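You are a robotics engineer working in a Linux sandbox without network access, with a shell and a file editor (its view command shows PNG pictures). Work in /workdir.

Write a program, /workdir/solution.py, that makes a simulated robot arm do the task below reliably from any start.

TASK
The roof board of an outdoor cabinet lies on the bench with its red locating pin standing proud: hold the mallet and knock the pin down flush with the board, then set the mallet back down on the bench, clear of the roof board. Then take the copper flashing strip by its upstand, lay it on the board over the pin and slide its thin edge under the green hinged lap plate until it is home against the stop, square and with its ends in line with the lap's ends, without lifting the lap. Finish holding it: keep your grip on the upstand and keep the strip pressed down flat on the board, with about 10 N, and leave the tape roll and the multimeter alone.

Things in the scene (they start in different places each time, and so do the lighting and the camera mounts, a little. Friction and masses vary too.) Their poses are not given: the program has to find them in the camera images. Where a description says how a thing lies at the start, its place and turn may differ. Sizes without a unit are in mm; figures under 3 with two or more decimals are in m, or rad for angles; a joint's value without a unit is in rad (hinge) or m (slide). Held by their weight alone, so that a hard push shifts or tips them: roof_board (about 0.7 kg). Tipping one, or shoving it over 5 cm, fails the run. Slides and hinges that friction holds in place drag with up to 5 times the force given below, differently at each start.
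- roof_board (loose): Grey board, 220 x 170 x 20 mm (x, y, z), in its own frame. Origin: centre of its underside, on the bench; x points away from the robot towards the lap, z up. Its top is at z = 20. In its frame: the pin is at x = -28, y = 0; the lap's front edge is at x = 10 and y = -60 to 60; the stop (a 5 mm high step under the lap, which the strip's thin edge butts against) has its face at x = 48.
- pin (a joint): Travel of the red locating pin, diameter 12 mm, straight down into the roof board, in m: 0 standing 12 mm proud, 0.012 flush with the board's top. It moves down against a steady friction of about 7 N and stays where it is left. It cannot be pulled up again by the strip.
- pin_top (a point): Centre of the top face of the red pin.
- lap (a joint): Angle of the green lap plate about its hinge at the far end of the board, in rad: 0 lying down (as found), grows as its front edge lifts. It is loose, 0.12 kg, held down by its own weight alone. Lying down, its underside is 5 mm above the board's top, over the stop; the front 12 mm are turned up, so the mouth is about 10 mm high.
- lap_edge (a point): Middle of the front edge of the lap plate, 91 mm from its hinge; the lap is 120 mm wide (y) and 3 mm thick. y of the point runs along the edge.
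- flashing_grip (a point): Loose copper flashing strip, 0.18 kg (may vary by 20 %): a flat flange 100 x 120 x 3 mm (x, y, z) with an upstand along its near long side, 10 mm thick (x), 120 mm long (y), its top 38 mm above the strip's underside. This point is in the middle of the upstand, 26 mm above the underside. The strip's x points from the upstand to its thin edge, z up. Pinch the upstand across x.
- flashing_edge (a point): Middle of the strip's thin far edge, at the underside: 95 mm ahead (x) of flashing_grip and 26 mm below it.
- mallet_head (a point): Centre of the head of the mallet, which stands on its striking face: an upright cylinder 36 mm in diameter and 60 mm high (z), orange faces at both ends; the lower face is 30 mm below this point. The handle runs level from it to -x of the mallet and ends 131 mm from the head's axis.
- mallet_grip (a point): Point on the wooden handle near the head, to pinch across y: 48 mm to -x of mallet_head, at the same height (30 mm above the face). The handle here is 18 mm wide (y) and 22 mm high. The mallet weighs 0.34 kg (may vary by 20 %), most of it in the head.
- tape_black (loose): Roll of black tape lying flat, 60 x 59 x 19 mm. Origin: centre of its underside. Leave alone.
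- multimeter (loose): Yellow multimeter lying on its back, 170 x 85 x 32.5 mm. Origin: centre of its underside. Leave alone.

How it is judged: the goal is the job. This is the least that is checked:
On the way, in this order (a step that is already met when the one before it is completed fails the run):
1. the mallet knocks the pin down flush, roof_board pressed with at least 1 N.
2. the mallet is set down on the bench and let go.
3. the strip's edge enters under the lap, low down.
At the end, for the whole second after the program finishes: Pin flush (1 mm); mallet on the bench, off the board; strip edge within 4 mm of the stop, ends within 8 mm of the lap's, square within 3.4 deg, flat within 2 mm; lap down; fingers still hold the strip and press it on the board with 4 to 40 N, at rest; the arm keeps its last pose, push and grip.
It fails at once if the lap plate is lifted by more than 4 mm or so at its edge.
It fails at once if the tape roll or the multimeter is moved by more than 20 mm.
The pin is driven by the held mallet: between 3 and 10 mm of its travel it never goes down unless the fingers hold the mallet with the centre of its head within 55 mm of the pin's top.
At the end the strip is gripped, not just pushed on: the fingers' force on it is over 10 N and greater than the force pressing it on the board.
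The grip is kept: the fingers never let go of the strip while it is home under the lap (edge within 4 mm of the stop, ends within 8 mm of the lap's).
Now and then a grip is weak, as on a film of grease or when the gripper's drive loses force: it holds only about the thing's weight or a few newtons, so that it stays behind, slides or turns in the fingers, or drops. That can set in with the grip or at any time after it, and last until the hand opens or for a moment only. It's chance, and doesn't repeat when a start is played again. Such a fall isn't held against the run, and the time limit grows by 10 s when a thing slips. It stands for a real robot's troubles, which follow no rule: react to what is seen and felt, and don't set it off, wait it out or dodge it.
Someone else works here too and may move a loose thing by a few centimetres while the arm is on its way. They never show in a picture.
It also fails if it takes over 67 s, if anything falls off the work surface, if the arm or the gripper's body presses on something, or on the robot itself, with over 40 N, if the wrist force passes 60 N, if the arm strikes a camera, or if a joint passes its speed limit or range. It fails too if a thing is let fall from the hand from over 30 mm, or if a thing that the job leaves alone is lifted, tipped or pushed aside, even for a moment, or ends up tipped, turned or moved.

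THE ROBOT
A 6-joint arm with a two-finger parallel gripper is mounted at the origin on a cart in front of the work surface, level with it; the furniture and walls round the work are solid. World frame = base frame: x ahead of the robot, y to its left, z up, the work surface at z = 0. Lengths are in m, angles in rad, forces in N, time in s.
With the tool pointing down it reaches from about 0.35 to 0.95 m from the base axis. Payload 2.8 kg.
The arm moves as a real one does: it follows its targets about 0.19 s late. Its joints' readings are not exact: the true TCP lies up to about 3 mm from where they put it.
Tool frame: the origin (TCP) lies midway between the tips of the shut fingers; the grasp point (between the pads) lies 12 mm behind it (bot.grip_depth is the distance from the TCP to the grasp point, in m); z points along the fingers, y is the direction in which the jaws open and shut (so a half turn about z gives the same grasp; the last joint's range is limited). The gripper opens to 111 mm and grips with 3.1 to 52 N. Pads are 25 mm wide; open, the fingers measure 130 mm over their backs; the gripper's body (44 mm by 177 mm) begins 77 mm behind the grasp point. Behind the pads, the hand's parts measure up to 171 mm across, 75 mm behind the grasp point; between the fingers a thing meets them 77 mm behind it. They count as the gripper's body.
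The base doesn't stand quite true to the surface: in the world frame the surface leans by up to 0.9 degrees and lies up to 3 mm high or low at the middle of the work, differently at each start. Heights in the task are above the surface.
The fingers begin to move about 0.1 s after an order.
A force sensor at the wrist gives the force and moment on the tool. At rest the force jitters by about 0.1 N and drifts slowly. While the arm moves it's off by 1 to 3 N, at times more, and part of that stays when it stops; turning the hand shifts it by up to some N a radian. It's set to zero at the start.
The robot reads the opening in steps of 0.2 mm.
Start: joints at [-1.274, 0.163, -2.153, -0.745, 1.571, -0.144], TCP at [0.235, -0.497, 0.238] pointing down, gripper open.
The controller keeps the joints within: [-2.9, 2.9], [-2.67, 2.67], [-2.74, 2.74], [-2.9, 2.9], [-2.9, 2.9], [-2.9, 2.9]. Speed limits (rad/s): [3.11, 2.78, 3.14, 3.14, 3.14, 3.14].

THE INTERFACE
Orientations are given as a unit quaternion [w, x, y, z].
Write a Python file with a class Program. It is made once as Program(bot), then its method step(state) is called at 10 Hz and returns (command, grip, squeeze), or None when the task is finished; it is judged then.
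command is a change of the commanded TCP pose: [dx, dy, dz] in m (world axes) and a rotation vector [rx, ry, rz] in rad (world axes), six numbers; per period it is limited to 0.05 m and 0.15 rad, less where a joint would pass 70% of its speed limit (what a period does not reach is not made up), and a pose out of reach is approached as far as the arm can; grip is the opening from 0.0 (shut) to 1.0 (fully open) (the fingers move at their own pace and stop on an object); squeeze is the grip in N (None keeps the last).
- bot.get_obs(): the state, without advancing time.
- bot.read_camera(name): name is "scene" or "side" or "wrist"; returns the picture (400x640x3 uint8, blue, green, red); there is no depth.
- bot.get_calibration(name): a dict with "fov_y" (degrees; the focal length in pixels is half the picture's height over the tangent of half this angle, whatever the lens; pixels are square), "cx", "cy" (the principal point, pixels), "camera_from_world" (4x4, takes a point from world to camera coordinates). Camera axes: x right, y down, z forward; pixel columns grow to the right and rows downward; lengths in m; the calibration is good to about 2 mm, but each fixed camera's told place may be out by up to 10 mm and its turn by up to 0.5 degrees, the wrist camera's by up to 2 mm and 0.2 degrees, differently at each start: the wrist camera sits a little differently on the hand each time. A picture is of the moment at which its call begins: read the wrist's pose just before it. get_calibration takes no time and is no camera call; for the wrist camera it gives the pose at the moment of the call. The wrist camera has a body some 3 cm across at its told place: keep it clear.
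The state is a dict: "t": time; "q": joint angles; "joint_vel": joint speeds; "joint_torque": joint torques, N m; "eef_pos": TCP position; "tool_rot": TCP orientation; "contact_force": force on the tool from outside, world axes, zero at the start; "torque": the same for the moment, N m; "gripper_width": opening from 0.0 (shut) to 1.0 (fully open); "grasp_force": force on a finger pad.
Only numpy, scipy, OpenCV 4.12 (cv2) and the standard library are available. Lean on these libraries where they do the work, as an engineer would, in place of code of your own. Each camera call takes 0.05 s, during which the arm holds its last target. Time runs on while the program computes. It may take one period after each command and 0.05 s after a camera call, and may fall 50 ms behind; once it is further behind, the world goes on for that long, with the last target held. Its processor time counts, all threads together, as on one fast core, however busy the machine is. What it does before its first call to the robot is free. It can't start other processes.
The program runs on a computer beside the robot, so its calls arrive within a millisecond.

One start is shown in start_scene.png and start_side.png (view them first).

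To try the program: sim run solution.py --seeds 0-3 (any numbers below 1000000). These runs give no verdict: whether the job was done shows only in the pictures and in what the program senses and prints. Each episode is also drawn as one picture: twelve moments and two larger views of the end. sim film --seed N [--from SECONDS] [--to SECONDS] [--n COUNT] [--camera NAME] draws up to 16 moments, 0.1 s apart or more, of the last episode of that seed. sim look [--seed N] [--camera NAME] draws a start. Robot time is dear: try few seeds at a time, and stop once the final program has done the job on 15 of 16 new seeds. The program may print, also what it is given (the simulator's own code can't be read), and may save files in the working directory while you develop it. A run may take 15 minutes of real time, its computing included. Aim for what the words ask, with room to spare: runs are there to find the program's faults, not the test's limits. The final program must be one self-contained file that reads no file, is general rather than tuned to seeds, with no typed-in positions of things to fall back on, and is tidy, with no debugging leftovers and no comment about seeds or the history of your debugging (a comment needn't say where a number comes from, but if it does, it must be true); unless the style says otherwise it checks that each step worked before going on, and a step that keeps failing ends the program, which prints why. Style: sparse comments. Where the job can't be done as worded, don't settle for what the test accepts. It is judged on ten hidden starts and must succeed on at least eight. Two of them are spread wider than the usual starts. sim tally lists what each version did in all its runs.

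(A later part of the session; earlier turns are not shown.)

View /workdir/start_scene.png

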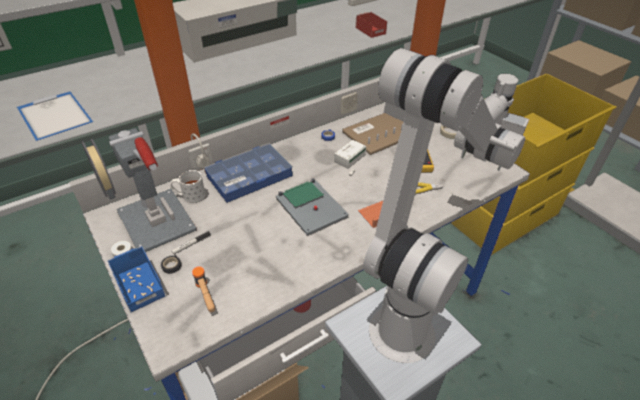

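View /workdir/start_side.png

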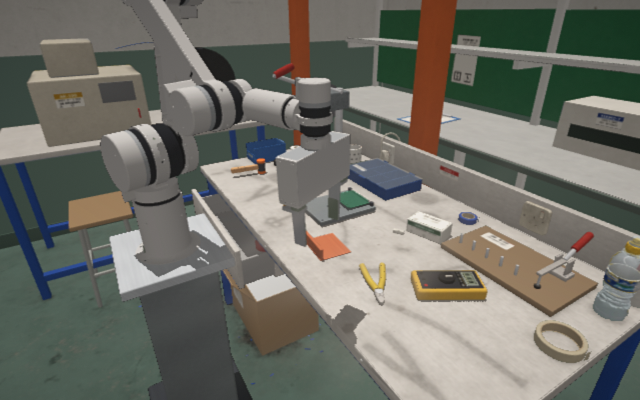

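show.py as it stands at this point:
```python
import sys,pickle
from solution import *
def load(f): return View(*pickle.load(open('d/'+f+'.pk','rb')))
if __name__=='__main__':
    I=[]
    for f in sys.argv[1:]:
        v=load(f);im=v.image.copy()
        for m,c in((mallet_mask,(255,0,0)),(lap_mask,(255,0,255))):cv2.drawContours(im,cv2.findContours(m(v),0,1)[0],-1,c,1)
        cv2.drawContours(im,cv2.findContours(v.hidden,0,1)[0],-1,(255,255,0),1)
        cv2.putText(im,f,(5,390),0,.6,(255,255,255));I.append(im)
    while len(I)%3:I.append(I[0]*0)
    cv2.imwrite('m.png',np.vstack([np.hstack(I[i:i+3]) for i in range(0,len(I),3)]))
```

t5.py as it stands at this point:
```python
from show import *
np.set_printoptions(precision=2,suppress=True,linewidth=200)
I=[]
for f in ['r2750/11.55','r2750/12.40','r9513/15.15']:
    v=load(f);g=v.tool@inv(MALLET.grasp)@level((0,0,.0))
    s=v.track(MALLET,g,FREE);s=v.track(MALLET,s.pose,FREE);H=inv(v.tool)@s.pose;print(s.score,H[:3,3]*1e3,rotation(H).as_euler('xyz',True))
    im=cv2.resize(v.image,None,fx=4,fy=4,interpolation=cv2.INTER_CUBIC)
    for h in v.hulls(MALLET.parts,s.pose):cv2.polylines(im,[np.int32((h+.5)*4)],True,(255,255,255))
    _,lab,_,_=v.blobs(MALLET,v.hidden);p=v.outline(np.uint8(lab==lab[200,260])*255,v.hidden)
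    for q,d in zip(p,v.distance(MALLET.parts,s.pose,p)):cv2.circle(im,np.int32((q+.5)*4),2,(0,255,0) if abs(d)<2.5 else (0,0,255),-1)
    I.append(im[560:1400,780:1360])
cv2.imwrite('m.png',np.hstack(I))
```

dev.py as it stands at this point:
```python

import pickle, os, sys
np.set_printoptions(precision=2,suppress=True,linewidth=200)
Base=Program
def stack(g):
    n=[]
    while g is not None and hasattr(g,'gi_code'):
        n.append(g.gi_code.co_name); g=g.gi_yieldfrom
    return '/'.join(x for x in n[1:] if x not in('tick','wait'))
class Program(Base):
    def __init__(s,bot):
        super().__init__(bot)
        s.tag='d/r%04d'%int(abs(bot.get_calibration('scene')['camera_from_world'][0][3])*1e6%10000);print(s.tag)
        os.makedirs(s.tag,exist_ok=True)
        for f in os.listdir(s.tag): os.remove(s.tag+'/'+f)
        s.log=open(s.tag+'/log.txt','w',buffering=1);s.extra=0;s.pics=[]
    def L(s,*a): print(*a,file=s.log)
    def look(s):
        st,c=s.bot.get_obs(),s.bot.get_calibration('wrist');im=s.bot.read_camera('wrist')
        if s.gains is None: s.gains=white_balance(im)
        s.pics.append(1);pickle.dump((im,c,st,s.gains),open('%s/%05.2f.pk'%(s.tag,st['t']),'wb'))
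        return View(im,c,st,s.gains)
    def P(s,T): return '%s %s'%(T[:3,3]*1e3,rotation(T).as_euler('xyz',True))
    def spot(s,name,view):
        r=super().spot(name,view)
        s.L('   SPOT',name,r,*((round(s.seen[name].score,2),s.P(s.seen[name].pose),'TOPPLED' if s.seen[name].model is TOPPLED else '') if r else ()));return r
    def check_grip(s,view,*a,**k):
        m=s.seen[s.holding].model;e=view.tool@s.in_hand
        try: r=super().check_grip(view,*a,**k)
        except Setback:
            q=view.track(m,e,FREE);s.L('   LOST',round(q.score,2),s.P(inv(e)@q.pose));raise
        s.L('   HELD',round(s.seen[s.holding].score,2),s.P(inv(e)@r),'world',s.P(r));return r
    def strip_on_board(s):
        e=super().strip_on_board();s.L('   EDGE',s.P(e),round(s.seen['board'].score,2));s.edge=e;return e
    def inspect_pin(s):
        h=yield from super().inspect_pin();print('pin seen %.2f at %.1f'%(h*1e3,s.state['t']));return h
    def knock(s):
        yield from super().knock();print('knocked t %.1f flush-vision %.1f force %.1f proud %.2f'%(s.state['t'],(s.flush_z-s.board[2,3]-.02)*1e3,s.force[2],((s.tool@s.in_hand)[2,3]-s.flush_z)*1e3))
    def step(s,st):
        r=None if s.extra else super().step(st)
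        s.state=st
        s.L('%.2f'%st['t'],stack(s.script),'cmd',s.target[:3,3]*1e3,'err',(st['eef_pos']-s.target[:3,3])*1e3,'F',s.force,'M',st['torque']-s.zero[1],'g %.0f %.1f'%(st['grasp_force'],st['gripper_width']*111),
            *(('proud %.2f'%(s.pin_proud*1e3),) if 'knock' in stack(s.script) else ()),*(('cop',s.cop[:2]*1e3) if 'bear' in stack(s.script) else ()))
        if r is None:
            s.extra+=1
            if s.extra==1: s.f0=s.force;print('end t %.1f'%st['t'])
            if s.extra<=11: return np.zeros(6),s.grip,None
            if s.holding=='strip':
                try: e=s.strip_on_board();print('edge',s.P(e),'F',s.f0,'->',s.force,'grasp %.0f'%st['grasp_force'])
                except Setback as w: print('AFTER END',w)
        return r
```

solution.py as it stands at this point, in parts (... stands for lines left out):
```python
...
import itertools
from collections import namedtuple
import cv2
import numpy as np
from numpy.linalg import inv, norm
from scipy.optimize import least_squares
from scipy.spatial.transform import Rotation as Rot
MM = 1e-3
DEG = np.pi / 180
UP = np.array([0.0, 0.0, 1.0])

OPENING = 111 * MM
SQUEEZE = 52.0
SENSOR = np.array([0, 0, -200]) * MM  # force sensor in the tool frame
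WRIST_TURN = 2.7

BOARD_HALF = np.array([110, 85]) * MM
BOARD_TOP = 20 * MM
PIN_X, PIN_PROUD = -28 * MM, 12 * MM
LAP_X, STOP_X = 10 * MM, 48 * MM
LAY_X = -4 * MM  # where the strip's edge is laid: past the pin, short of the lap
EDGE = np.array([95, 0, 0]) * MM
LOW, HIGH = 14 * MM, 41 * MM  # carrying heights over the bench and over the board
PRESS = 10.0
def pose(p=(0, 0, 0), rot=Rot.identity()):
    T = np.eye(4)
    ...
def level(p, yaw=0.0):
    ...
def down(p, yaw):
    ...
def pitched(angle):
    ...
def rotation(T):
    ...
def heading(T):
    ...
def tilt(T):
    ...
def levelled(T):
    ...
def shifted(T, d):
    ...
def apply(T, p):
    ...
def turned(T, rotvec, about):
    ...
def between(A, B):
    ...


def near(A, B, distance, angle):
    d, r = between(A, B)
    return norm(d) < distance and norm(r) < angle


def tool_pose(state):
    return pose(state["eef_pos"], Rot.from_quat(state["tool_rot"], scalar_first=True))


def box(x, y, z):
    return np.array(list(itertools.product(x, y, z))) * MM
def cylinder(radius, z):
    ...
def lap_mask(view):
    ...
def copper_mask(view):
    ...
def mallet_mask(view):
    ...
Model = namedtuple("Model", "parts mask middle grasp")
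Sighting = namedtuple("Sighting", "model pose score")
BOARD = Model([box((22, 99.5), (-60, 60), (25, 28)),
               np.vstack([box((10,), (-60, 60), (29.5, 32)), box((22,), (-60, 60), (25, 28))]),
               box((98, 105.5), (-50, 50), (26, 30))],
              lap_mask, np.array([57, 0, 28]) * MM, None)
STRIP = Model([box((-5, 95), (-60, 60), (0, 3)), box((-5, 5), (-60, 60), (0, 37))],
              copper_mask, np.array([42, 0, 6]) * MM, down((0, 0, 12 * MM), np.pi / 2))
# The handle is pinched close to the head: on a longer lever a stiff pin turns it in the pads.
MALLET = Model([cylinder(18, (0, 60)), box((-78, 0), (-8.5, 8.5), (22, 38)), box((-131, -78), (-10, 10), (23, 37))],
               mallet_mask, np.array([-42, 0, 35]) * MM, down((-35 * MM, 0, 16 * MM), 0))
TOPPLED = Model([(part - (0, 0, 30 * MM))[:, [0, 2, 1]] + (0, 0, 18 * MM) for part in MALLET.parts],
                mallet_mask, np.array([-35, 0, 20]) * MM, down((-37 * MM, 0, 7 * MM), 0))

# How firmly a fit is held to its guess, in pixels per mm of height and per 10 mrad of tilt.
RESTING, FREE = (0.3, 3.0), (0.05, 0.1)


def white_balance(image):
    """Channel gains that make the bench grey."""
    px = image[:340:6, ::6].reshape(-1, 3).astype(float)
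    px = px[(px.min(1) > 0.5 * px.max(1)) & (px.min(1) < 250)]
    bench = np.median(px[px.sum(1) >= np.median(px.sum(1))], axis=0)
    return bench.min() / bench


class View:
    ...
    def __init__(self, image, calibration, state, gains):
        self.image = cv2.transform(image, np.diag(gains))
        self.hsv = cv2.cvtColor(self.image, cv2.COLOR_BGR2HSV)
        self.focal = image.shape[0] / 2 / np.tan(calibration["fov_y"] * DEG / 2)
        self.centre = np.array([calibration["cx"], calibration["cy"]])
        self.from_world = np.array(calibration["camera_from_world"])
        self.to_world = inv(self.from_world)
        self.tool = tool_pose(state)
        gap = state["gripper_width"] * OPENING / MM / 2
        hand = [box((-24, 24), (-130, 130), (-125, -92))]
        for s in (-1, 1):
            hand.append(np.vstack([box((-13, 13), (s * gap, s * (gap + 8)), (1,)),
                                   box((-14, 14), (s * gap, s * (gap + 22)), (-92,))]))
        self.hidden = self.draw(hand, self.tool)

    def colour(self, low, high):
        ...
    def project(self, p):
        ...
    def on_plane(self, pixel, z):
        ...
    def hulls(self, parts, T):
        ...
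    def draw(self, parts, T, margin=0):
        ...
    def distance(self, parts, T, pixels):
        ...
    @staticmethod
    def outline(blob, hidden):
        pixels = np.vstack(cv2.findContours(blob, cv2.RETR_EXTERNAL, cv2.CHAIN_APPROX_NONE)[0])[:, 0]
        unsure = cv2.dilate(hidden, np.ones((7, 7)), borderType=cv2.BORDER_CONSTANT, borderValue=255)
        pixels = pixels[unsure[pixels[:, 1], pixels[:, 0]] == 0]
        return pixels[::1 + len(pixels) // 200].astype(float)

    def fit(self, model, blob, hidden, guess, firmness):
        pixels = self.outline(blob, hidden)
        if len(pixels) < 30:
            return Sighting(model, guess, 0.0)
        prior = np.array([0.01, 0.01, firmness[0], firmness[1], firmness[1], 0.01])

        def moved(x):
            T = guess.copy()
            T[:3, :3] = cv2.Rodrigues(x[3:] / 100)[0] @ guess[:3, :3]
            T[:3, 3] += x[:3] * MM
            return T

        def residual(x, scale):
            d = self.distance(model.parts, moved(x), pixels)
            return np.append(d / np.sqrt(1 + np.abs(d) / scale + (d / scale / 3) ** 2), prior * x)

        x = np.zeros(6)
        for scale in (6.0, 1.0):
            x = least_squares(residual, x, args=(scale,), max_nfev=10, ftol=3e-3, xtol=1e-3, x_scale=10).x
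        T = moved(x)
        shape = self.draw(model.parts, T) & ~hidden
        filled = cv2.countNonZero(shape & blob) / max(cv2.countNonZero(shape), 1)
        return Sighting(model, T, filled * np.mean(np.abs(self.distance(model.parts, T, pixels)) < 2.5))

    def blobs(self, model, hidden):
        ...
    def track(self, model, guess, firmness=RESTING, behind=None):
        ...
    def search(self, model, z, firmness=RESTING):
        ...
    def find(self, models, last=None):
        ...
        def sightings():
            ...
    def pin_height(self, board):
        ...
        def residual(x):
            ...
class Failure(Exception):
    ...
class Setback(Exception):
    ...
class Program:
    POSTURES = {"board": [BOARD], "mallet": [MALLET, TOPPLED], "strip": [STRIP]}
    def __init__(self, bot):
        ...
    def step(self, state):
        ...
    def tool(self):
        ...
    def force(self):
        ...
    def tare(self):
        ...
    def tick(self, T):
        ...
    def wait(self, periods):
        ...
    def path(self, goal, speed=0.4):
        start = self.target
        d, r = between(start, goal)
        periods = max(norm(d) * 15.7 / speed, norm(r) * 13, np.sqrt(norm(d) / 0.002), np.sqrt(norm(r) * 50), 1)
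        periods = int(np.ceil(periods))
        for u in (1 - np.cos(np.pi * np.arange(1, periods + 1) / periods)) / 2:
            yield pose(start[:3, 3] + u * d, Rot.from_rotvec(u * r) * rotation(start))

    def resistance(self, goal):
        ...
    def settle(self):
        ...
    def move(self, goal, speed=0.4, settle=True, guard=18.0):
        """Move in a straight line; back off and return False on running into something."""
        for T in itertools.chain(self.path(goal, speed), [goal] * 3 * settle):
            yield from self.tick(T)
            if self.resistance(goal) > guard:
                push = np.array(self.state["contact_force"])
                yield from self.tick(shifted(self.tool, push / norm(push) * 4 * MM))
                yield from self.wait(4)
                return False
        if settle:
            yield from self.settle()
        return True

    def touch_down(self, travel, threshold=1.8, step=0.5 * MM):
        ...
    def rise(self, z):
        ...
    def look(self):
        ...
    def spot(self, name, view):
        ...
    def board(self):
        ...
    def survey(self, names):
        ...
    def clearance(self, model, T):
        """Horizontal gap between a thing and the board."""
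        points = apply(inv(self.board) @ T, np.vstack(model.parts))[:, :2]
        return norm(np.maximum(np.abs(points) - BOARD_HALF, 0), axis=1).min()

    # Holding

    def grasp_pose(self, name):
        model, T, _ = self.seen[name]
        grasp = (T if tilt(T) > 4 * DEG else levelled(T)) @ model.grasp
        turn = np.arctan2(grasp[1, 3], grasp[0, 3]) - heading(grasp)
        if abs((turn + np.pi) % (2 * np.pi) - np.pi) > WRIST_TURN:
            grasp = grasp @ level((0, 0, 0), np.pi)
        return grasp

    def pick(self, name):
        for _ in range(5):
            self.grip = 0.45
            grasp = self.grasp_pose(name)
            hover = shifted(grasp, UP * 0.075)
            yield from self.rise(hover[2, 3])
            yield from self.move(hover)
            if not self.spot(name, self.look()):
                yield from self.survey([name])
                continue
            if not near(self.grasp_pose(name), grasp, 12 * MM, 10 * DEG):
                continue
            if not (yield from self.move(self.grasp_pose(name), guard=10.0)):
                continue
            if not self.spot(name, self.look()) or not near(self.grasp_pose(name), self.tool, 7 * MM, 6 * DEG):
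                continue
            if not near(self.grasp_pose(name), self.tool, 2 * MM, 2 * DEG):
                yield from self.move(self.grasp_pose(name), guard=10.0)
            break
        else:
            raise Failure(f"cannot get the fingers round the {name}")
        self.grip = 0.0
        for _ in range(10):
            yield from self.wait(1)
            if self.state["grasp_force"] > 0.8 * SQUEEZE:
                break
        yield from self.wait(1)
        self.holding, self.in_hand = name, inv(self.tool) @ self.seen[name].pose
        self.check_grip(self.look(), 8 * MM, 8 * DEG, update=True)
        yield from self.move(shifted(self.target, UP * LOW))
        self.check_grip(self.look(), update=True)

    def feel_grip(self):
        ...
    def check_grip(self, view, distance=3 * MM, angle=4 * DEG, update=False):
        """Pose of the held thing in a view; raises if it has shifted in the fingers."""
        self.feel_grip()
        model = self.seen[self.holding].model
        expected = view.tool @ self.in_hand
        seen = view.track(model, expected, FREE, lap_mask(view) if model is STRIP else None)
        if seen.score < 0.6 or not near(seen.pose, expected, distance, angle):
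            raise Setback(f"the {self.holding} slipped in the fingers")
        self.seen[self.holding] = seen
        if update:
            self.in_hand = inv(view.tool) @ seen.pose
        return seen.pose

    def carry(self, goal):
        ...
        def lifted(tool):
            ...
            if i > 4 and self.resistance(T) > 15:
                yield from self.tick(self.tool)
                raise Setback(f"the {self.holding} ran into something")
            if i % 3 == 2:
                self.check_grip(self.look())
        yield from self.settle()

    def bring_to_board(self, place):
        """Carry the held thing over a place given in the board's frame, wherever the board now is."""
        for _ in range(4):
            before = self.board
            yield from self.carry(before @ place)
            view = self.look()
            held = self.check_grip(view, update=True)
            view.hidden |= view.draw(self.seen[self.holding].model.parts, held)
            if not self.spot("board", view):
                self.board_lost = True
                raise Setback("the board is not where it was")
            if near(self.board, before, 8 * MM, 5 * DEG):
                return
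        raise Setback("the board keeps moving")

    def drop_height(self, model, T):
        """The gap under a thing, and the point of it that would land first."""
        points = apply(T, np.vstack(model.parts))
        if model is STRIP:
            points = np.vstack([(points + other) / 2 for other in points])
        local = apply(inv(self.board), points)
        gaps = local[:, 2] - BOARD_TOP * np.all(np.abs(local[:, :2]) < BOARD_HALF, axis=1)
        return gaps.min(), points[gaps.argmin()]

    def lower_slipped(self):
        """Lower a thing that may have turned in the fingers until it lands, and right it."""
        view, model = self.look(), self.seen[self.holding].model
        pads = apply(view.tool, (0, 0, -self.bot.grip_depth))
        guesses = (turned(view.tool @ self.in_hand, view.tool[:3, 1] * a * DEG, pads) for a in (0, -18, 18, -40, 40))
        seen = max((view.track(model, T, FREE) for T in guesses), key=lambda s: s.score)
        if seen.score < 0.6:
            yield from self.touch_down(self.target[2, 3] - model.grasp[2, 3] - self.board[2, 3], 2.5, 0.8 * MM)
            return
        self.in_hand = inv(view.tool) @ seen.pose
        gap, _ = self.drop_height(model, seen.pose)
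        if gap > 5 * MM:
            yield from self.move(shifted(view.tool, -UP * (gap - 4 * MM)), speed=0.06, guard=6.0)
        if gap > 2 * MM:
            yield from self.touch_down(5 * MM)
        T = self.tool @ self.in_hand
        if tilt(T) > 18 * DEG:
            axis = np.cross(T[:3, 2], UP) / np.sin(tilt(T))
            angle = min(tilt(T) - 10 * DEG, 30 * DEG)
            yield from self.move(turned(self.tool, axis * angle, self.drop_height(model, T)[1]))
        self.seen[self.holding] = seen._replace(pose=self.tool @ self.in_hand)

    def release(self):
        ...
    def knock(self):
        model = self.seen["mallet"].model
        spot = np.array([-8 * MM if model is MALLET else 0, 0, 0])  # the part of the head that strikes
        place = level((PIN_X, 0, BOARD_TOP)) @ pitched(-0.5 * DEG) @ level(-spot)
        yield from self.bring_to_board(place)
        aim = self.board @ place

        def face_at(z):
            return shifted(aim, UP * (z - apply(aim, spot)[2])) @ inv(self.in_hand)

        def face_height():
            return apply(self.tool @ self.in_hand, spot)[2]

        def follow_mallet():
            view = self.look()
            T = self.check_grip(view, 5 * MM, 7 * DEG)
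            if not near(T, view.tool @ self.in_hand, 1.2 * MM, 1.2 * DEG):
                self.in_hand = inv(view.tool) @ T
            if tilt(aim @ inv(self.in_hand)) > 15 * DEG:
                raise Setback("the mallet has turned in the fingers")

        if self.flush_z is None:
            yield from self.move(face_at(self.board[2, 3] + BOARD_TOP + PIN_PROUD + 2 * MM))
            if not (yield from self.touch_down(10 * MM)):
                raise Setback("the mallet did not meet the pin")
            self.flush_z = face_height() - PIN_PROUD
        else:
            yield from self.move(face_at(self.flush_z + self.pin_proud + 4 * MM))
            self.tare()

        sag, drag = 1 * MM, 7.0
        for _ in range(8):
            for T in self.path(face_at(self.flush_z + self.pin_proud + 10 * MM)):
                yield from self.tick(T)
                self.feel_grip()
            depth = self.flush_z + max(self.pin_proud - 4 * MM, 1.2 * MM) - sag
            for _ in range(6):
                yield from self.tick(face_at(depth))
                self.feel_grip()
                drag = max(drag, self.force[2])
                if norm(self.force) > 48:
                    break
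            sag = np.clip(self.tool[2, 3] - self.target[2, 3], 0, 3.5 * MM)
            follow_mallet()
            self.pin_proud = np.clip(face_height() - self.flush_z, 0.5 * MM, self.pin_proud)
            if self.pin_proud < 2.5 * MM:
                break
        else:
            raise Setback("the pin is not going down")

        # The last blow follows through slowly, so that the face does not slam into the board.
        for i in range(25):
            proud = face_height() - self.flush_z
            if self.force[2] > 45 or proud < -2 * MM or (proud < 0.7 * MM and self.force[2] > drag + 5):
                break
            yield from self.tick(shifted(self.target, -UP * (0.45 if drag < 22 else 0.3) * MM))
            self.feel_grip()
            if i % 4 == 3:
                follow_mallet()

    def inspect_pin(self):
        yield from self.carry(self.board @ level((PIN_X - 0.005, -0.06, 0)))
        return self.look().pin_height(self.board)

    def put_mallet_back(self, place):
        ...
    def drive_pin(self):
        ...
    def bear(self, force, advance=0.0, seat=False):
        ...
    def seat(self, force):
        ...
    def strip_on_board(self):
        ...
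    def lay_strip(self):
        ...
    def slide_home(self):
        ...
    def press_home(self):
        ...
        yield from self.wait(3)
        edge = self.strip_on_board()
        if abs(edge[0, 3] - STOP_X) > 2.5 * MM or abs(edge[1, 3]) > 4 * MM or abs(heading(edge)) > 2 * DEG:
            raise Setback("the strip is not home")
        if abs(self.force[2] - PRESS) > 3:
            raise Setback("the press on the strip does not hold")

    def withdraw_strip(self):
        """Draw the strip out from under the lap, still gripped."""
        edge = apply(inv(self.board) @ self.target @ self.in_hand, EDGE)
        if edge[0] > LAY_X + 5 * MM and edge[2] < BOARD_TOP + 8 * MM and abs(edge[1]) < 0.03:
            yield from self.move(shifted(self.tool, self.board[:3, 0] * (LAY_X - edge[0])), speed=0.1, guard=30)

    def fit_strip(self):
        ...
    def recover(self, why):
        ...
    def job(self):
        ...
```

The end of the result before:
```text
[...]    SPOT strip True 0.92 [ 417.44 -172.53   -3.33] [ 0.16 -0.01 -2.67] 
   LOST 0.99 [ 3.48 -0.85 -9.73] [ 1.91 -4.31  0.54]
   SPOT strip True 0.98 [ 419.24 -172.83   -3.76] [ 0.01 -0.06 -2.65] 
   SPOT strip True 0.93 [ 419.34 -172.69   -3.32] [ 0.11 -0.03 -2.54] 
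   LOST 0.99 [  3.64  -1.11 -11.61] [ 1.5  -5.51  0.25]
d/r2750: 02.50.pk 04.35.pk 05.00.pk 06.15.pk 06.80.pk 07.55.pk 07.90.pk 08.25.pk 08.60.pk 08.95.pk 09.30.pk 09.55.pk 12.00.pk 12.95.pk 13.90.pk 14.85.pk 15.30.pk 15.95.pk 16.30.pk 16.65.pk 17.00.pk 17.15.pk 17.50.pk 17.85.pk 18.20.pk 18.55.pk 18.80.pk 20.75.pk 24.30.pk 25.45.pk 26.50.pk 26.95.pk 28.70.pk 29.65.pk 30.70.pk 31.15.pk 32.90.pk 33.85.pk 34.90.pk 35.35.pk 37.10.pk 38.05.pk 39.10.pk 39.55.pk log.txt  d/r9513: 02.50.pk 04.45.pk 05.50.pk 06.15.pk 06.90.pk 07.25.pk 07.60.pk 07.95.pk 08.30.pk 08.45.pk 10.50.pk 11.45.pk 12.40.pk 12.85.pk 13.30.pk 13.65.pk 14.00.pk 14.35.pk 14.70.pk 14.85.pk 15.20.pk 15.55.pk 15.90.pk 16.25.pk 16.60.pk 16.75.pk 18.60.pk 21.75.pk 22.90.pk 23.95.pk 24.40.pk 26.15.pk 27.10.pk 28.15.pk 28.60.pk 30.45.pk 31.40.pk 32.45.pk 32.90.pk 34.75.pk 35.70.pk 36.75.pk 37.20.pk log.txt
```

```bash
cd /workdir; cat > t5.py <<'E'
from show import *
np.set_printoptions(precision=2,suppress=True,linewidth=200)
I=[]
for f in ['r9513/23.95','r2750/26.50']:
    v=load(f);g=v.tool@inv(STRIP.grasp)
    s=v.track(STRIP,g,(3,30));H=inv(v.tool)@s.pose;print(s.score,H[:3,3]*1e3,rotation(H).as_euler('xyz',True))
    im=cv2.resize(v.image,None,fx=3,fy=3,interpolation=cv2.INTER_CUBIC)
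    for h in v.hulls(STRIP.parts,s.pose):cv2.polylines(im,[np.int32((h+.5)*3)],True,(255,255,255))
    _,lab,_,_=v.blobs(STRIP,v.hidden);p=v.outline(np.uint8(lab==lab[200,380])*255,v.hidden)
    for q,d in zip(p,v.distance(STRIP.parts,s.pose,p)):cv2.circle(im,np.int32((q+.5)*3),2,(0,255,0) if abs(d)<2.5 else (0,0,255),-1)
    I.append(im[200:1150,600:1600])
cv2.imwrite('m.png',np.hstack(I))
import glob
for f in ['r9513/21.75','r9513/22.90','r9513/14.85','r2750/26.50']:
    st=pickle.load(open('d/'+f+'.pk','rb'))[2];print(st['eef_pos']*1e3,st['q'])
E
python3 t5.py
```

View /workdir/m.png

```text
0.932419885292755 [ 2.59  0.07 11.35] [-180.      0.01   89.54]
0.9160551194585387 [ 0.14  1.47 12.56] [-180.     -0.     90.05]
[ 361.4  -266.29   90.92] [-0.8   0.45 -2.57 -1.45  1.55 -2.18]
[ 330.75 -274.52   12.26] [-0.88  0.83 -2.61 -1.87  1.57 -2.26]
[409.88 -12.81  57.43] [-0.23  0.67 -2.71 -1.83  1.57 -0.41]
[ 413.92 -172.54    9.5 ] [-0.57  0.82 -2.56 -1.8   1.57 -2.09]
```

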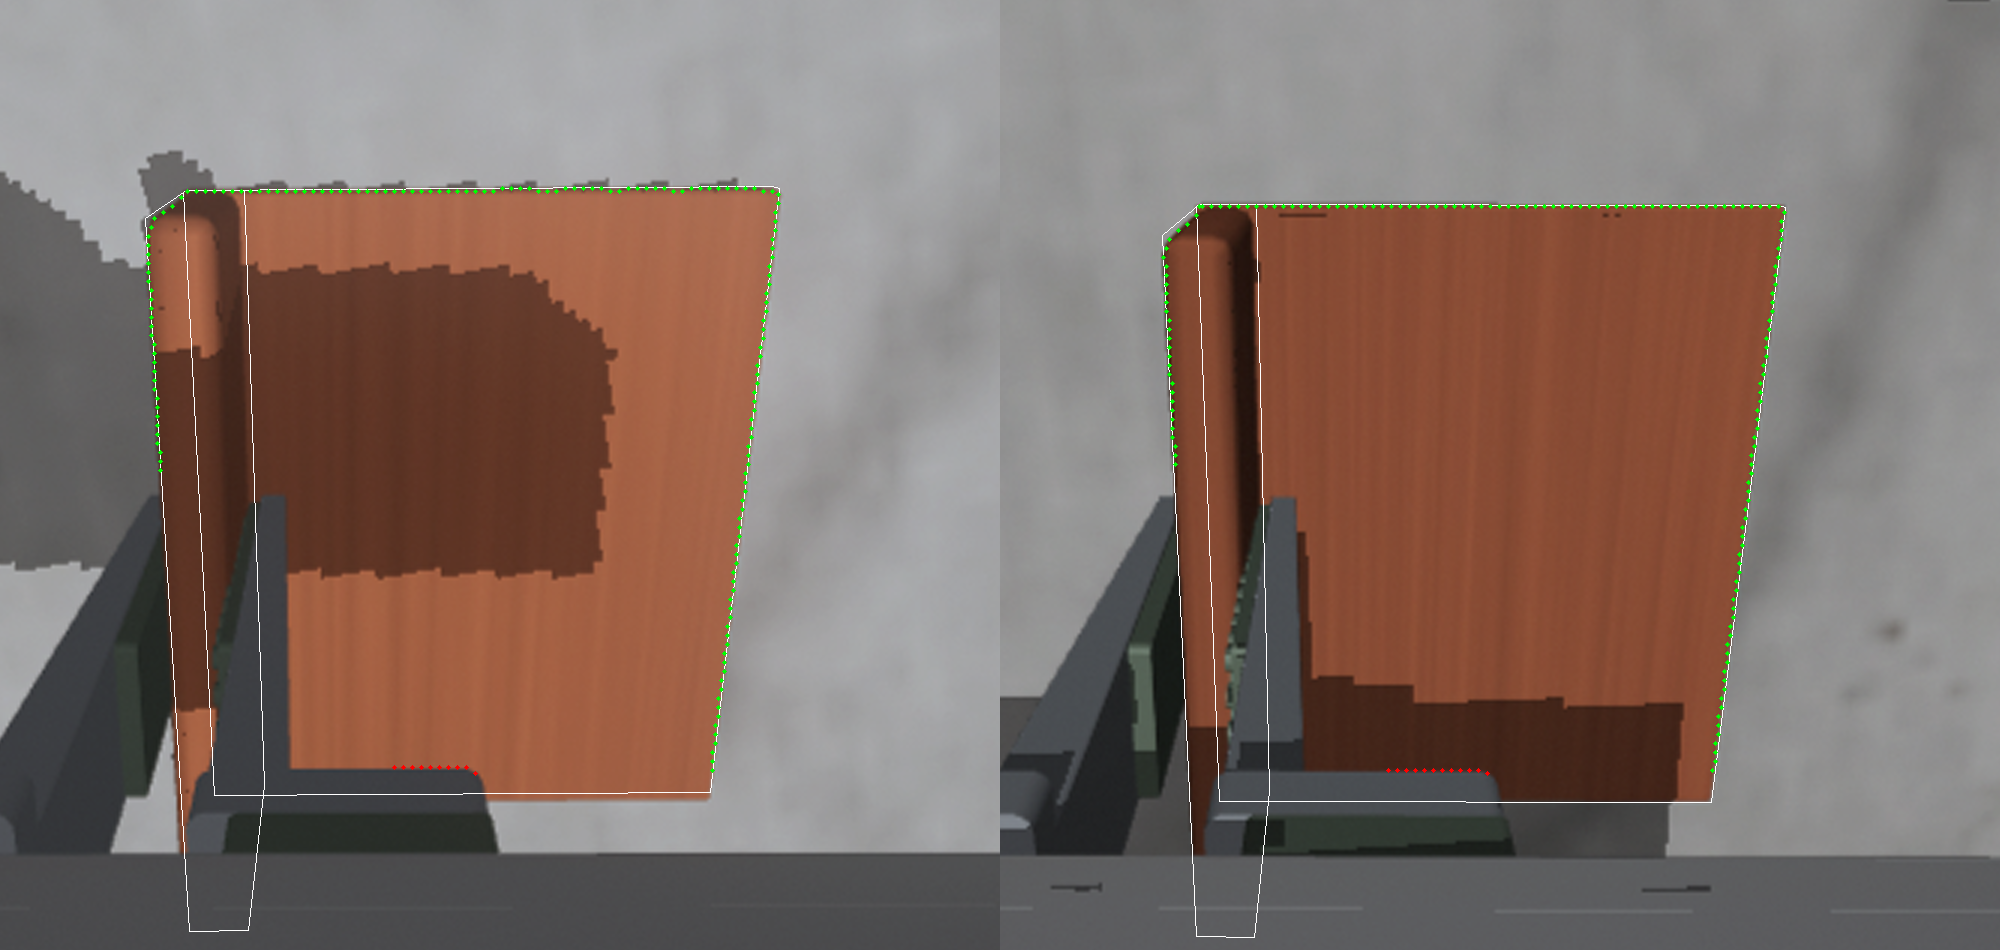

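```bash
cd /workdir; cat > fk.py <<'E'
from show import *
import glob
np.set_printoptions(precision=4,suppress=True,linewidth=200)
S=[pickle.load(open(f,'rb'))[2] for f in glob.glob('d/*.pk')+glob.glob('d/r*/*.pk')]
Q=np.array([s['q'] for s in S]);P=np.array([s['eef_pos'] for s in S]);Z=np.array([tool_pose(s)[:3,2] for s in S])
print(Q.min(0),Q.max(0))
c,s=np.cos(Q[:,0]),np.sin(Q[:,0])
r=P[:,0]*c+P[:,1]*s;l=-P[:,0]*s+P[:,1]*c;zr=Z[:,0]*c+Z[:,1]*s;zl=-Z[:,0]*s+Z[:,1]*c
x=np.linalg.lstsq(np.c_[np.ones(len(r)),zl],l,rcond=None);print('lat',x[0],np.sqrt(x[1]/len(r)))
a1=Q[:,1];a2=a1-Q[:,2];a3=a2+Q[:,3]
def f(p):
    return np.r_[p[0]+p[2]*np.sin(a1)+p[3]*np.sin(a2)+p[4]*np.sin(a3)+p[5]*zr+p[6]*np.cos(a2)-r, p[1]+p[2]*np.cos(a1)+p[3]*np.cos(a2)+p[4]*np.cos(a3)+p[5]*Z[:,2]-p[6]*np.sin(a2)-P[:,2]]
o=least_squares(f,[0,.2,.4,.4,.1,.3,0]);p=o.x;print(p,o.fun.std())
for a in np.arange(-.2,1.1,.1):
    b=a+2.74;R=p[0]+p[2]*np.sin(a)+p[3]*np.sin(b)+p[4]+p[6]*np.cos(b);z=p[1]+p[2]*np.cos(a)+p[3]*np.cos(b)-p[5]-p[6]*np.sin(b)
    print(round(a,1),'rmin %.3f z %.3f'%(np.hypot(R,x[0][0]),z))
E
python3 fk.py
```

```text
[-1.2744 -0.35   -2.7132 -1.9497  1.5501 -2.3264] [ 0.4413  0.8609 -1.3364 -0.4721  1.661   0.758 ]
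lat [0.0791 0.2319] [0.]
[ 0.      0.2974  0.4162  0.3506  0.2192  0.2319 -0.    ] 2.6420356698452633e-11
-0.2 rmin 0.344 z 0.184
-0.1 rmin 0.355 z 0.172
0.0 rmin 0.365 z 0.159
0.1 rmin 0.373 z 0.145
0.2 rmin 0.380 z 0.130
0.3 rmin 0.386 z 0.114
0.4 rmin 0.390 z 0.098
0.5 rmin 0.392 z 0.082
0.6 rmin 0.393 z 0.065
0.7 rmin 0.392 z 0.049
0.8 rmin 0.390 z 0.032
0.9 rmin 0.386 z 0.016
1.0 rmin 0.380 z 0.001
```

```bash
cd /workdir; mkdir -p looks; time (for s in $(seq 1 60); do f=$(sim look --seed $s --camera scene | awk '{print $2}'); mv $f looks/$s.png; done)
cat > dist.py <<'E'
from show import *
ref,cal,_=pickle.load(open('d/p1752_0_scene.pk','rb'))
st=dict(eef_pos=[0,0,-5],tool_rot=[1,0,0,0],gripper_width=0)
sift=cv2.SIFT_create();m=np.zeros((400,640),np.uint8);cv2.fillPoly(m,[np.int32([(85,205),(380,105),(400,150),(370,290),(160,380)])],255)
k0,d0=sift.detectAndCompute(ref,m);R=[]
for s in range(1,61):
    im=cv2.imread(f'looks/{s}.png');k,d=sift.detectAndCompute(im,None)
    M=[a for a,b in cv2.BFMatcher().knnMatch(d0,d,2) if a.distance<.75*b.distance]
    H,_=cv2.estimateAffinePartial2D(np.float32([k[a.trainIdx].pt for a in M]),np.float32([k0[a.queryIdx].pt for a in M]),ransacReprojThreshold=1.5)
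    w=cv2.warpAffine(im,H,(640,400));v=View(w,cal,st,white_balance(w[170:330,120:360]));v.hidden[:]=0
    roi=v.draw([box((250,700),(-420,420),(0,50))],np.eye(4));out=[]
    for mk,z in ((lap_mask(v),.028),(v.colour((5,90,60),(13,165,255)),.008),(v.colour((7,170,120),(19,255,255)),.058)):
        n,l,stt,c=cv2.connectedComponentsWithStats(cv2.morphologyEx(mk&roi,cv2.MORPH_OPEN,np.ones((3,3))))
        out+=list(v.on_plane(c[1+stt[1:,4].argmax()],z)[:2]*1e3) if n>1 else [np.nan]*2
    R.append(out);print(s,np.round(np.array(out)-(57,0,40,0,0,0)))
E
python3 dist.py | paste - - 
```

```text
1 [ 483.   77.  382. -240.  434.  289.]	2 [ 584.    7.  437. -167.  479.  199.]
3 [ 541. -106.  519. -302.  522.  202.]	4 [ 609.   -5.  481. -229.  427.  312.]
5 [589. -54. 383. 363.  nan  nan]	6 [ 500.  -82.  568.  196.  591. -286.]
7 [ 602.   22.  512. -211.  489.  402.]	8 [ 501.   11.  453.  303.  511. -214.]
9 [ 535. -110.  579.  199.  540. -317.]	10 [ 618.  -64.  488. -287.  425.  368.]
11 [ 502.    6.  406.  312.  596. -230.]	12 [ 615.   94.  594. -165.  412.  332.]
13 [ 541.   31.  494. -241.  556.  275.]	14 [522.  93. 414. 315.  nan  nan]
15 [ 544.   54.  430.  257.  513. -142.]	16 [ 547.   13.  342. -354.  482.  221.]
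17 [ 573.   70.  481.  313.  531. -281.]	18 [497. -20. 549. 161.  nan  nan]
19 [ 488.   86.  515.  295.  530. -154.]	20 [608.  -3. 467. 175.  nan  nan]
21 [ 544.   -1.  489.  278.  558. -288.]	22 [608. -29. 470. 364.  nan  nan]
23 [ 600.  -57.  539. -294.  569.  165.]	24 [ 575.  -11.  525. -200.  429.  318.]
25 [ 492.   15.  448. -239.  429.  244.]	26 [ 530.   19.  466.  250.  471. -186.]
27 [ 582.  -46.  426. -212.  590.  274.]	28 [ 520.   13.  551. -178.  412.  289.]
29 [ 527.    1.  417. -240.  357.  403.]	30 [ 503.  -21.  496.  192.  498. -170.]
31 [ 615.   14.  417. -202.   nan   nan]	32 [474. -80. 437. 314.  nan  nan]
33 [ 567.  -67.  507. -274.  489.  232.]	34 [ nan  nan 419. 333.  nan  nan]
35 [ 549.  -84.  525.  201.  545. -353.]	36 [ 517.   13.  447. -206.  454.  363.]
37 [ 487.  104.  421. -197.   nan   nan]	38 [ 620.  -80.  499.  272.  578. -252.]
39 [ 593.  -72.  411.  230.  593. -344.]	40 [ 602.  -39.  452.  257.  514. -252.]
41 [ 576.   82.  437.  233.  565. -356.]	42 [ 529.   -3.  553. -171.  512.  349.]
43 [ 586.   -0.  422. -239.   nan   nan]	44 [ 501.  -47.  392. -220.  487.  195.]
45 [ 512.  -76.  527.  211.  547. -279.]	46 [ 531.   20.  458. -212.  464.  342.]
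47 [ 612.  -37.  389. -223.  620.  193.]	48 [ 508.  -95.  436.  335.  568. -338.]
49 [ 595.   23.  501. -192.  577.  151.]	50 [ 518.   58.  429. -250.   nan   nan]
51 [ 608.  -47.  435.  281.  517. -201.]	52 [ 521.   63.  426. -186.  398.  309.]
53 [ 606.   59.  343.  375.  618. -170.]	54 [ 526.   37.  545.  223.  453. -208.]
55 [529. -22. 463. 179.  nan  nan]	56 [ 531.   54.  487. -290.  458.  321.]
57 [ 526.   38.  382.  367.  492. -303.]	58 [ 499.  105.  357.  309.  493. -323.]
59 [536. 137. 361. 361.  nan  nan]	60 [  nan   nan  396. -214.   nan   nan]

real	1m20.950s
user	0m1.728s
sys	0m0.400s
```

```bash
cd /workdir; cat > e3.py <<'E'
exec(open('ed.py').read())
rep("WRIST_TURN = 2.7\n","""WRIST = np.array([0, 0, -232]) * MM  # wrist centre in the tool frame
WRIST_TURN = 2.7
INNER_REACH = 0.397  # low over the bench, the elbow's limit keeps the wrist this far from the base axis
""")
rep("def tool_pose(state)",'''def spare_reach(tool):
    return norm(apply(tool, WRIST)[:2]) - INNER_REACH


def within_reach(tool):
    outward = apply(tool, WRIST) * (1, 1, 0)
    return shifted(tool, outward / norm(outward) * max(-spare_reach(tool), 0))


def first_in_reach(options, spare):
    return max(options, key=lambda option: min(spare(option), 2 * MM))


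def tool_pose(state)''')
rep('''        hand = [box((-24, 24), (-130, 130), (-125, -92))]
''','''        hand = [box((-23, 23), (-130, 130), (-125, -95)), box((-23, 23), (-gap - 35, gap + 35), (-100, -84))]
''')
rep("    def fit(self, model, blob, hidden, guess, firmness):","    def fit(self, model, blob, hidden, guess, firmness):")
rep('''        prior = np.array([0.01, 0.01, firmness[0], firmness[1], firmness[1], 0.01])
''','')
rep("cv2.Rodrigues(x[3:] / 100)[0] @ guess[:3, :3]","guess[:3, :3] @ cv2.Rodrigues(x[3:] / 100)[0]")
rep("prior * x)","np.append([0.01, 0.01], firmness) * x)")
sub("# How firmly","def white_balance",'''# How firmly a fit is held to its guess: pixels per mm of height and per 10 mrad of roll, pitch and yaw.
RESTING, FREE = (0.3, 3, 3, 0.01), (0.05, 0.1, 0.1, 0.01)
PINCHED = {"mallet": (0.05, 5, 0.1, 5), "strip": (0.05, 0.5, 10, 3)}


''')
rep("            yield pose(start[:3, 3] + u * d, Rot.from_rotvec(u * r) * rotation(start))","            yield within_reach(pose(start[:3, 3] + u * d, Rot.from_rotvec(u * r) * rotation(start)))")
rep("[goal] * 3 * settle","[within_reach(goal)] * 3 * settle")
sub("    def grasp_pose","    def pick",'''    def grasp_pose(self, name):
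        model, T, _ = self.seen[name]
        places = [T if tilt(T) > 4 * DEG else levelled(T)]
        leans = [0, 4, -4, 8, -8]
        if model is STRIP:
            places.append(self.board @ level((STOP_X - 5 * MM, 0, BOARD_TOP)) @ level(-EDGE))
            leans += [14, -14, 20, -20, 26, -26]
        grasp = model.grasp
        tool = places[0] @ grasp
        turn = np.arctan2(tool[1, 3], tool[0, 3]) - 0.2 - heading(tool)
        if abs((turn + np.pi) % (2 * np.pi) - np.pi) > WRIST_TURN:
            grasp = grasp @ level((0, 0, 0), np.pi)
        pads = apply(grasp, (0, 0, -self.bot.grip_depth))
        grasps = [turned(grasp, grasp[:3, 1] * lean * DEG, pads) for lean in leans]
        return places[0] @ first_in_reach(grasps, lambda g: min(spare_reach(place @ g) for place in places))

''')
rep('''        self.holding, self.in_hand = name, inv(self.tool) @ self.seen[name].pose
''','''        held = inv(self.tool) @ self.seen[name].pose
        across = held[:3, 0 if name == "strip" else 1]
        squared = np.cross(across, (0, np.sign(across[1]), 0))  # the pads square the thing up
        self.holding, self.in_hand = name, turned(held, squared, np.array([0, 0, -self.bot.grip_depth]))
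''')
rep("seen = view.track(model, expected, FREE, lap_mask","seen = view.track(model, expected, PINCHED[self.holding], lap_mask")
rep("view.track(model, T, FREE) for T in guesses","view.track(model, T, PINCHED[self.holding]) for T in guesses")
rep('''        place = level((PIN_X, 0, BOARD_TOP)) @ pitched(-0.5 * DEG) @ level(-spot)
        yield from self.bring_to_board(place)
        aim = self.board @ place
''','''        side = np.sign(apply(inv(self.board), self.tool[:3, 3])[1]) or 1

        def striking_pose():
            poses = [self.board @ level((PIN_X, 0, BOARD_TOP), -side * yaw * DEG) @ pitched(-0.5 * DEG) @ level(-spot)
                     for yaw in (0, 40, 65, 90)]
            return first_in_reach(poses, lambda T: spare_reach(T @ inv(self.in_hand)))

        aim = yield from self.bring_to_board(striking_pose)
''')
sub("    def bring_to_board","    def drop_height",'''    def bring_to_board(self, place):
        """Carry the held thing over place(), which depends on where the board is, and return that pose."""
        for _ in range(4):
            goal = place()
            yield from self.carry(goal)
            view = self.look()
            held = self.check_grip(view, update=True)
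            view.hidden |= view.draw(self.seen[self.holding].model.parts, held)
            if not self.spot("board", view):
                self.board_lost = True
                raise Setback("the board is not where it was")
            if near(place(), goal, 8 * MM, 5 * DEG):
                return place()
        raise Setback("the board keeps moving")

''')
rep('''        yield from self.carry(self.board @ level((PIN_X - 0.005, -0.06, 0)))
        return''','''        yield from self.carry(self.board @ level((PIN_X, -0.06, 0)))
        return''')
sub("    def bear","    def withdraw_strip",'''    def strip_pose(self, x):
        """The strip with its edge at x on the board, nose down as far as the arm's inner reach demands."""
        poses = [self.board @ level((x, 0, BOARD_TOP)) @ pitched(rake * DEG) @ level(-EDGE)
                 for rake in np.arange(0, 16, 0.25)]
        return first_in_reach(poses, lambda T: spare_reach(T @ inv(self.in_hand)))

    def centre_of_pressure(self):
        strip, force = self.tool @ self.in_hand, self.force
        moment = self.state["torque"] - self.zero[1] + np.cross(apply(self.tool, SENSOR) - strip[:3, 3], force)
        x, y, _ = moment @ strip[:3, :3] / max(force[2], 2.0)
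        return np.clip((-y, x, 0), (-5 * MM, -0.06, 0), (0.095, 0.06, 0))

    def bear(self, strip, force):
        """One period of moving the strip while its push on the board is steered towards a force."""
        lift = np.clip(0.025 * (self.force[2] - force), -0.4, 0.4) * MM
        yield from self.tick(shifted(strip, UP * lift) @ inv(self.in_hand))
        self.feel_grip()

    def seat(self, force, raked=False):
        """Press the strip and rock it until the board bears it under the middle of the flange."""
        steady = 0
        for i in range(45):
            centre = self.centre_of_pressure()
            off = (centre - (0.035, 0, 0)) * (not raked, 1, 0)
            self.cop = centre
            steady = steady + 1 if np.all(np.abs(off) < (0.03, 0.035, 1)) and abs(self.force[2] - force) < 1.5 else 0
            if steady >= 3:
                return
            strip = self.target @ self.in_hand
            if self.force[2] > 2.5:
                strip = turned(strip, strip[:3, :3] @ np.cross(off, UP) * 2.0 * DEG, apply(strip, centre))
            yield from self.bear(strip, force)
            if i % 5 == 4:
                self.check_grip(self.look())
        raise Setback("the strip will not lie flat")

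    def strip_on_board(self):
        """Pose of the strip's thin edge in the board's frame, both from one picture."""
        view = self.look()
        strip = self.check_grip(view)
        seen = view.track(BOARD, self.board)
        if seen.score > 0.6:
            self.seen["board"] = seen
        return inv(self.board) @ strip @ level(EDGE)

    def lay_strip(self):
        place = yield from self.bring_to_board(lambda: self.strip_pose(LAY_X))
        yield from self.move(shifted(place, UP * 3 * MM) @ inv(self.in_hand))
        if not (yield from self.touch_down(11 * MM)):
            raise Setback("the strip did not meet the board")
        yield from self.seat(6.0, raked=tilt(place) > 0.1 * DEG)

    def slide_home(self):
        edge = self.strip_on_board()
        if abs(edge[1, 3]) > 8 * MM or abs(heading(edge)) > 4 * DEG:
            raise Setback("the strip is not lined up with the lap")
        ahead, across = self.board[:3, 0], self.board[:3, 1]
        stations = np.linspace(edge[0, 3], STOP_X - 3 * MM, 17)
        rakes = [tilt(self.strip_pose(x)) for x in stations]
        rakes[0] = tilt(self.strip_pose(LAY_X))
        drag = []
        for i, (advance, rake) in enumerate(zip(np.diff(stations), np.diff(rakes))):
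            share = 0.25 * (i < 4)
            strip = self.target @ self.in_hand
            strip = turned(strip, across * rake - UP * heading(edge) * share, apply(strip, EDGE))
            yield from self.bear(shifted(strip, ahead * advance - across * edge[1, 3] * share), 3.0)
            drag.append(-self.force @ ahead)
            if drag[-1] > 14:
                raise Setback("the strip is jammed")
            if i % 5 == 4:
                self.check_grip(self.look())
        for _ in range(16):
            yield from self.bear(shifted(self.target @ self.in_hand, ahead * 0.5 * MM), 3.0)
            if -self.force @ ahead > np.median(drag) + 3:
                break

    def press_home(self):
        yield from self.seat(PRESS)
        yield from self.wait(3)
        edge = self.strip_on_board()
        if abs(edge[0, 3] - STOP_X) > 2.5 * MM or abs(edge[1, 3]) > 4 * MM or abs(heading(edge)) > 2 * DEG:
            raise Setback("the strip is not home")
        if abs(self.force[2] - PRESS) > 3:
            raise Setback("the press on the strip does not hold")

''')
open('solution.py','w').write(s)
s=open('dev.py').read()
rep("*(('cop',s.cop[:2]*1e3) if 'bear' in stack(s.script) else ())","*(('cop',s.centre_of_pressure()[:2]*1e3,'rp',rotation(s.target@s.in_hand).as_euler('xyz',True)[:2],rotation(s.tool@s.in_hand).as_euler('xyz',True)[:2]) if s.holding=='strip' and 'carry' not in stack(s.script) else ())")
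open('dev.py','w').write(s)
E
python3 e3.py; sed -i '/self.cop = centre/d' solution.py; cat solution.py dev.py > run.py; sim run run.py --seeds 1-2
```

```text
seed 1: stopped at 38.81 s: the force at the wrist passed 60 N (38.81 s)
  peaks (forces smoothed over 0.04 s; joint_speed as a share of its limit): {'wrist_N': 68.24, 'joint_speed': 0.56}
  printed:
    d/r9513
    knocked t 13.3 flush-vision 0.4 force 18.6 proud 0.27
    pin seen 0.00 at 14.8
    35.9 s: the strip slipped in the fingers
seed 2: stopped at 67.00 s: out of time (67.0 s)
  peaks (forces smoothed over 0.04 s; joint_speed as a share of its limit): {'wrist_N': 32.69, 'joint_speed': 0.54}; upsets: ['mallet was moved 19 mm at 3.6 s']
  printed:
    d/r2750
    knocked t 14.5 flush-vision -0.6 force 18.3 proud 0.21
    pin seen 0.00 at 16.0
    34.9 s: the strip will not lie flat
    47.0 s: the strip will not lie flat
    59.5 s: the strip will not lie flat
seed 1 drawn, picture: /workdir/pics/film_13_1.png
seed 2 drawn, picture: /workdir/pics/film_13_2.png
2 run
```

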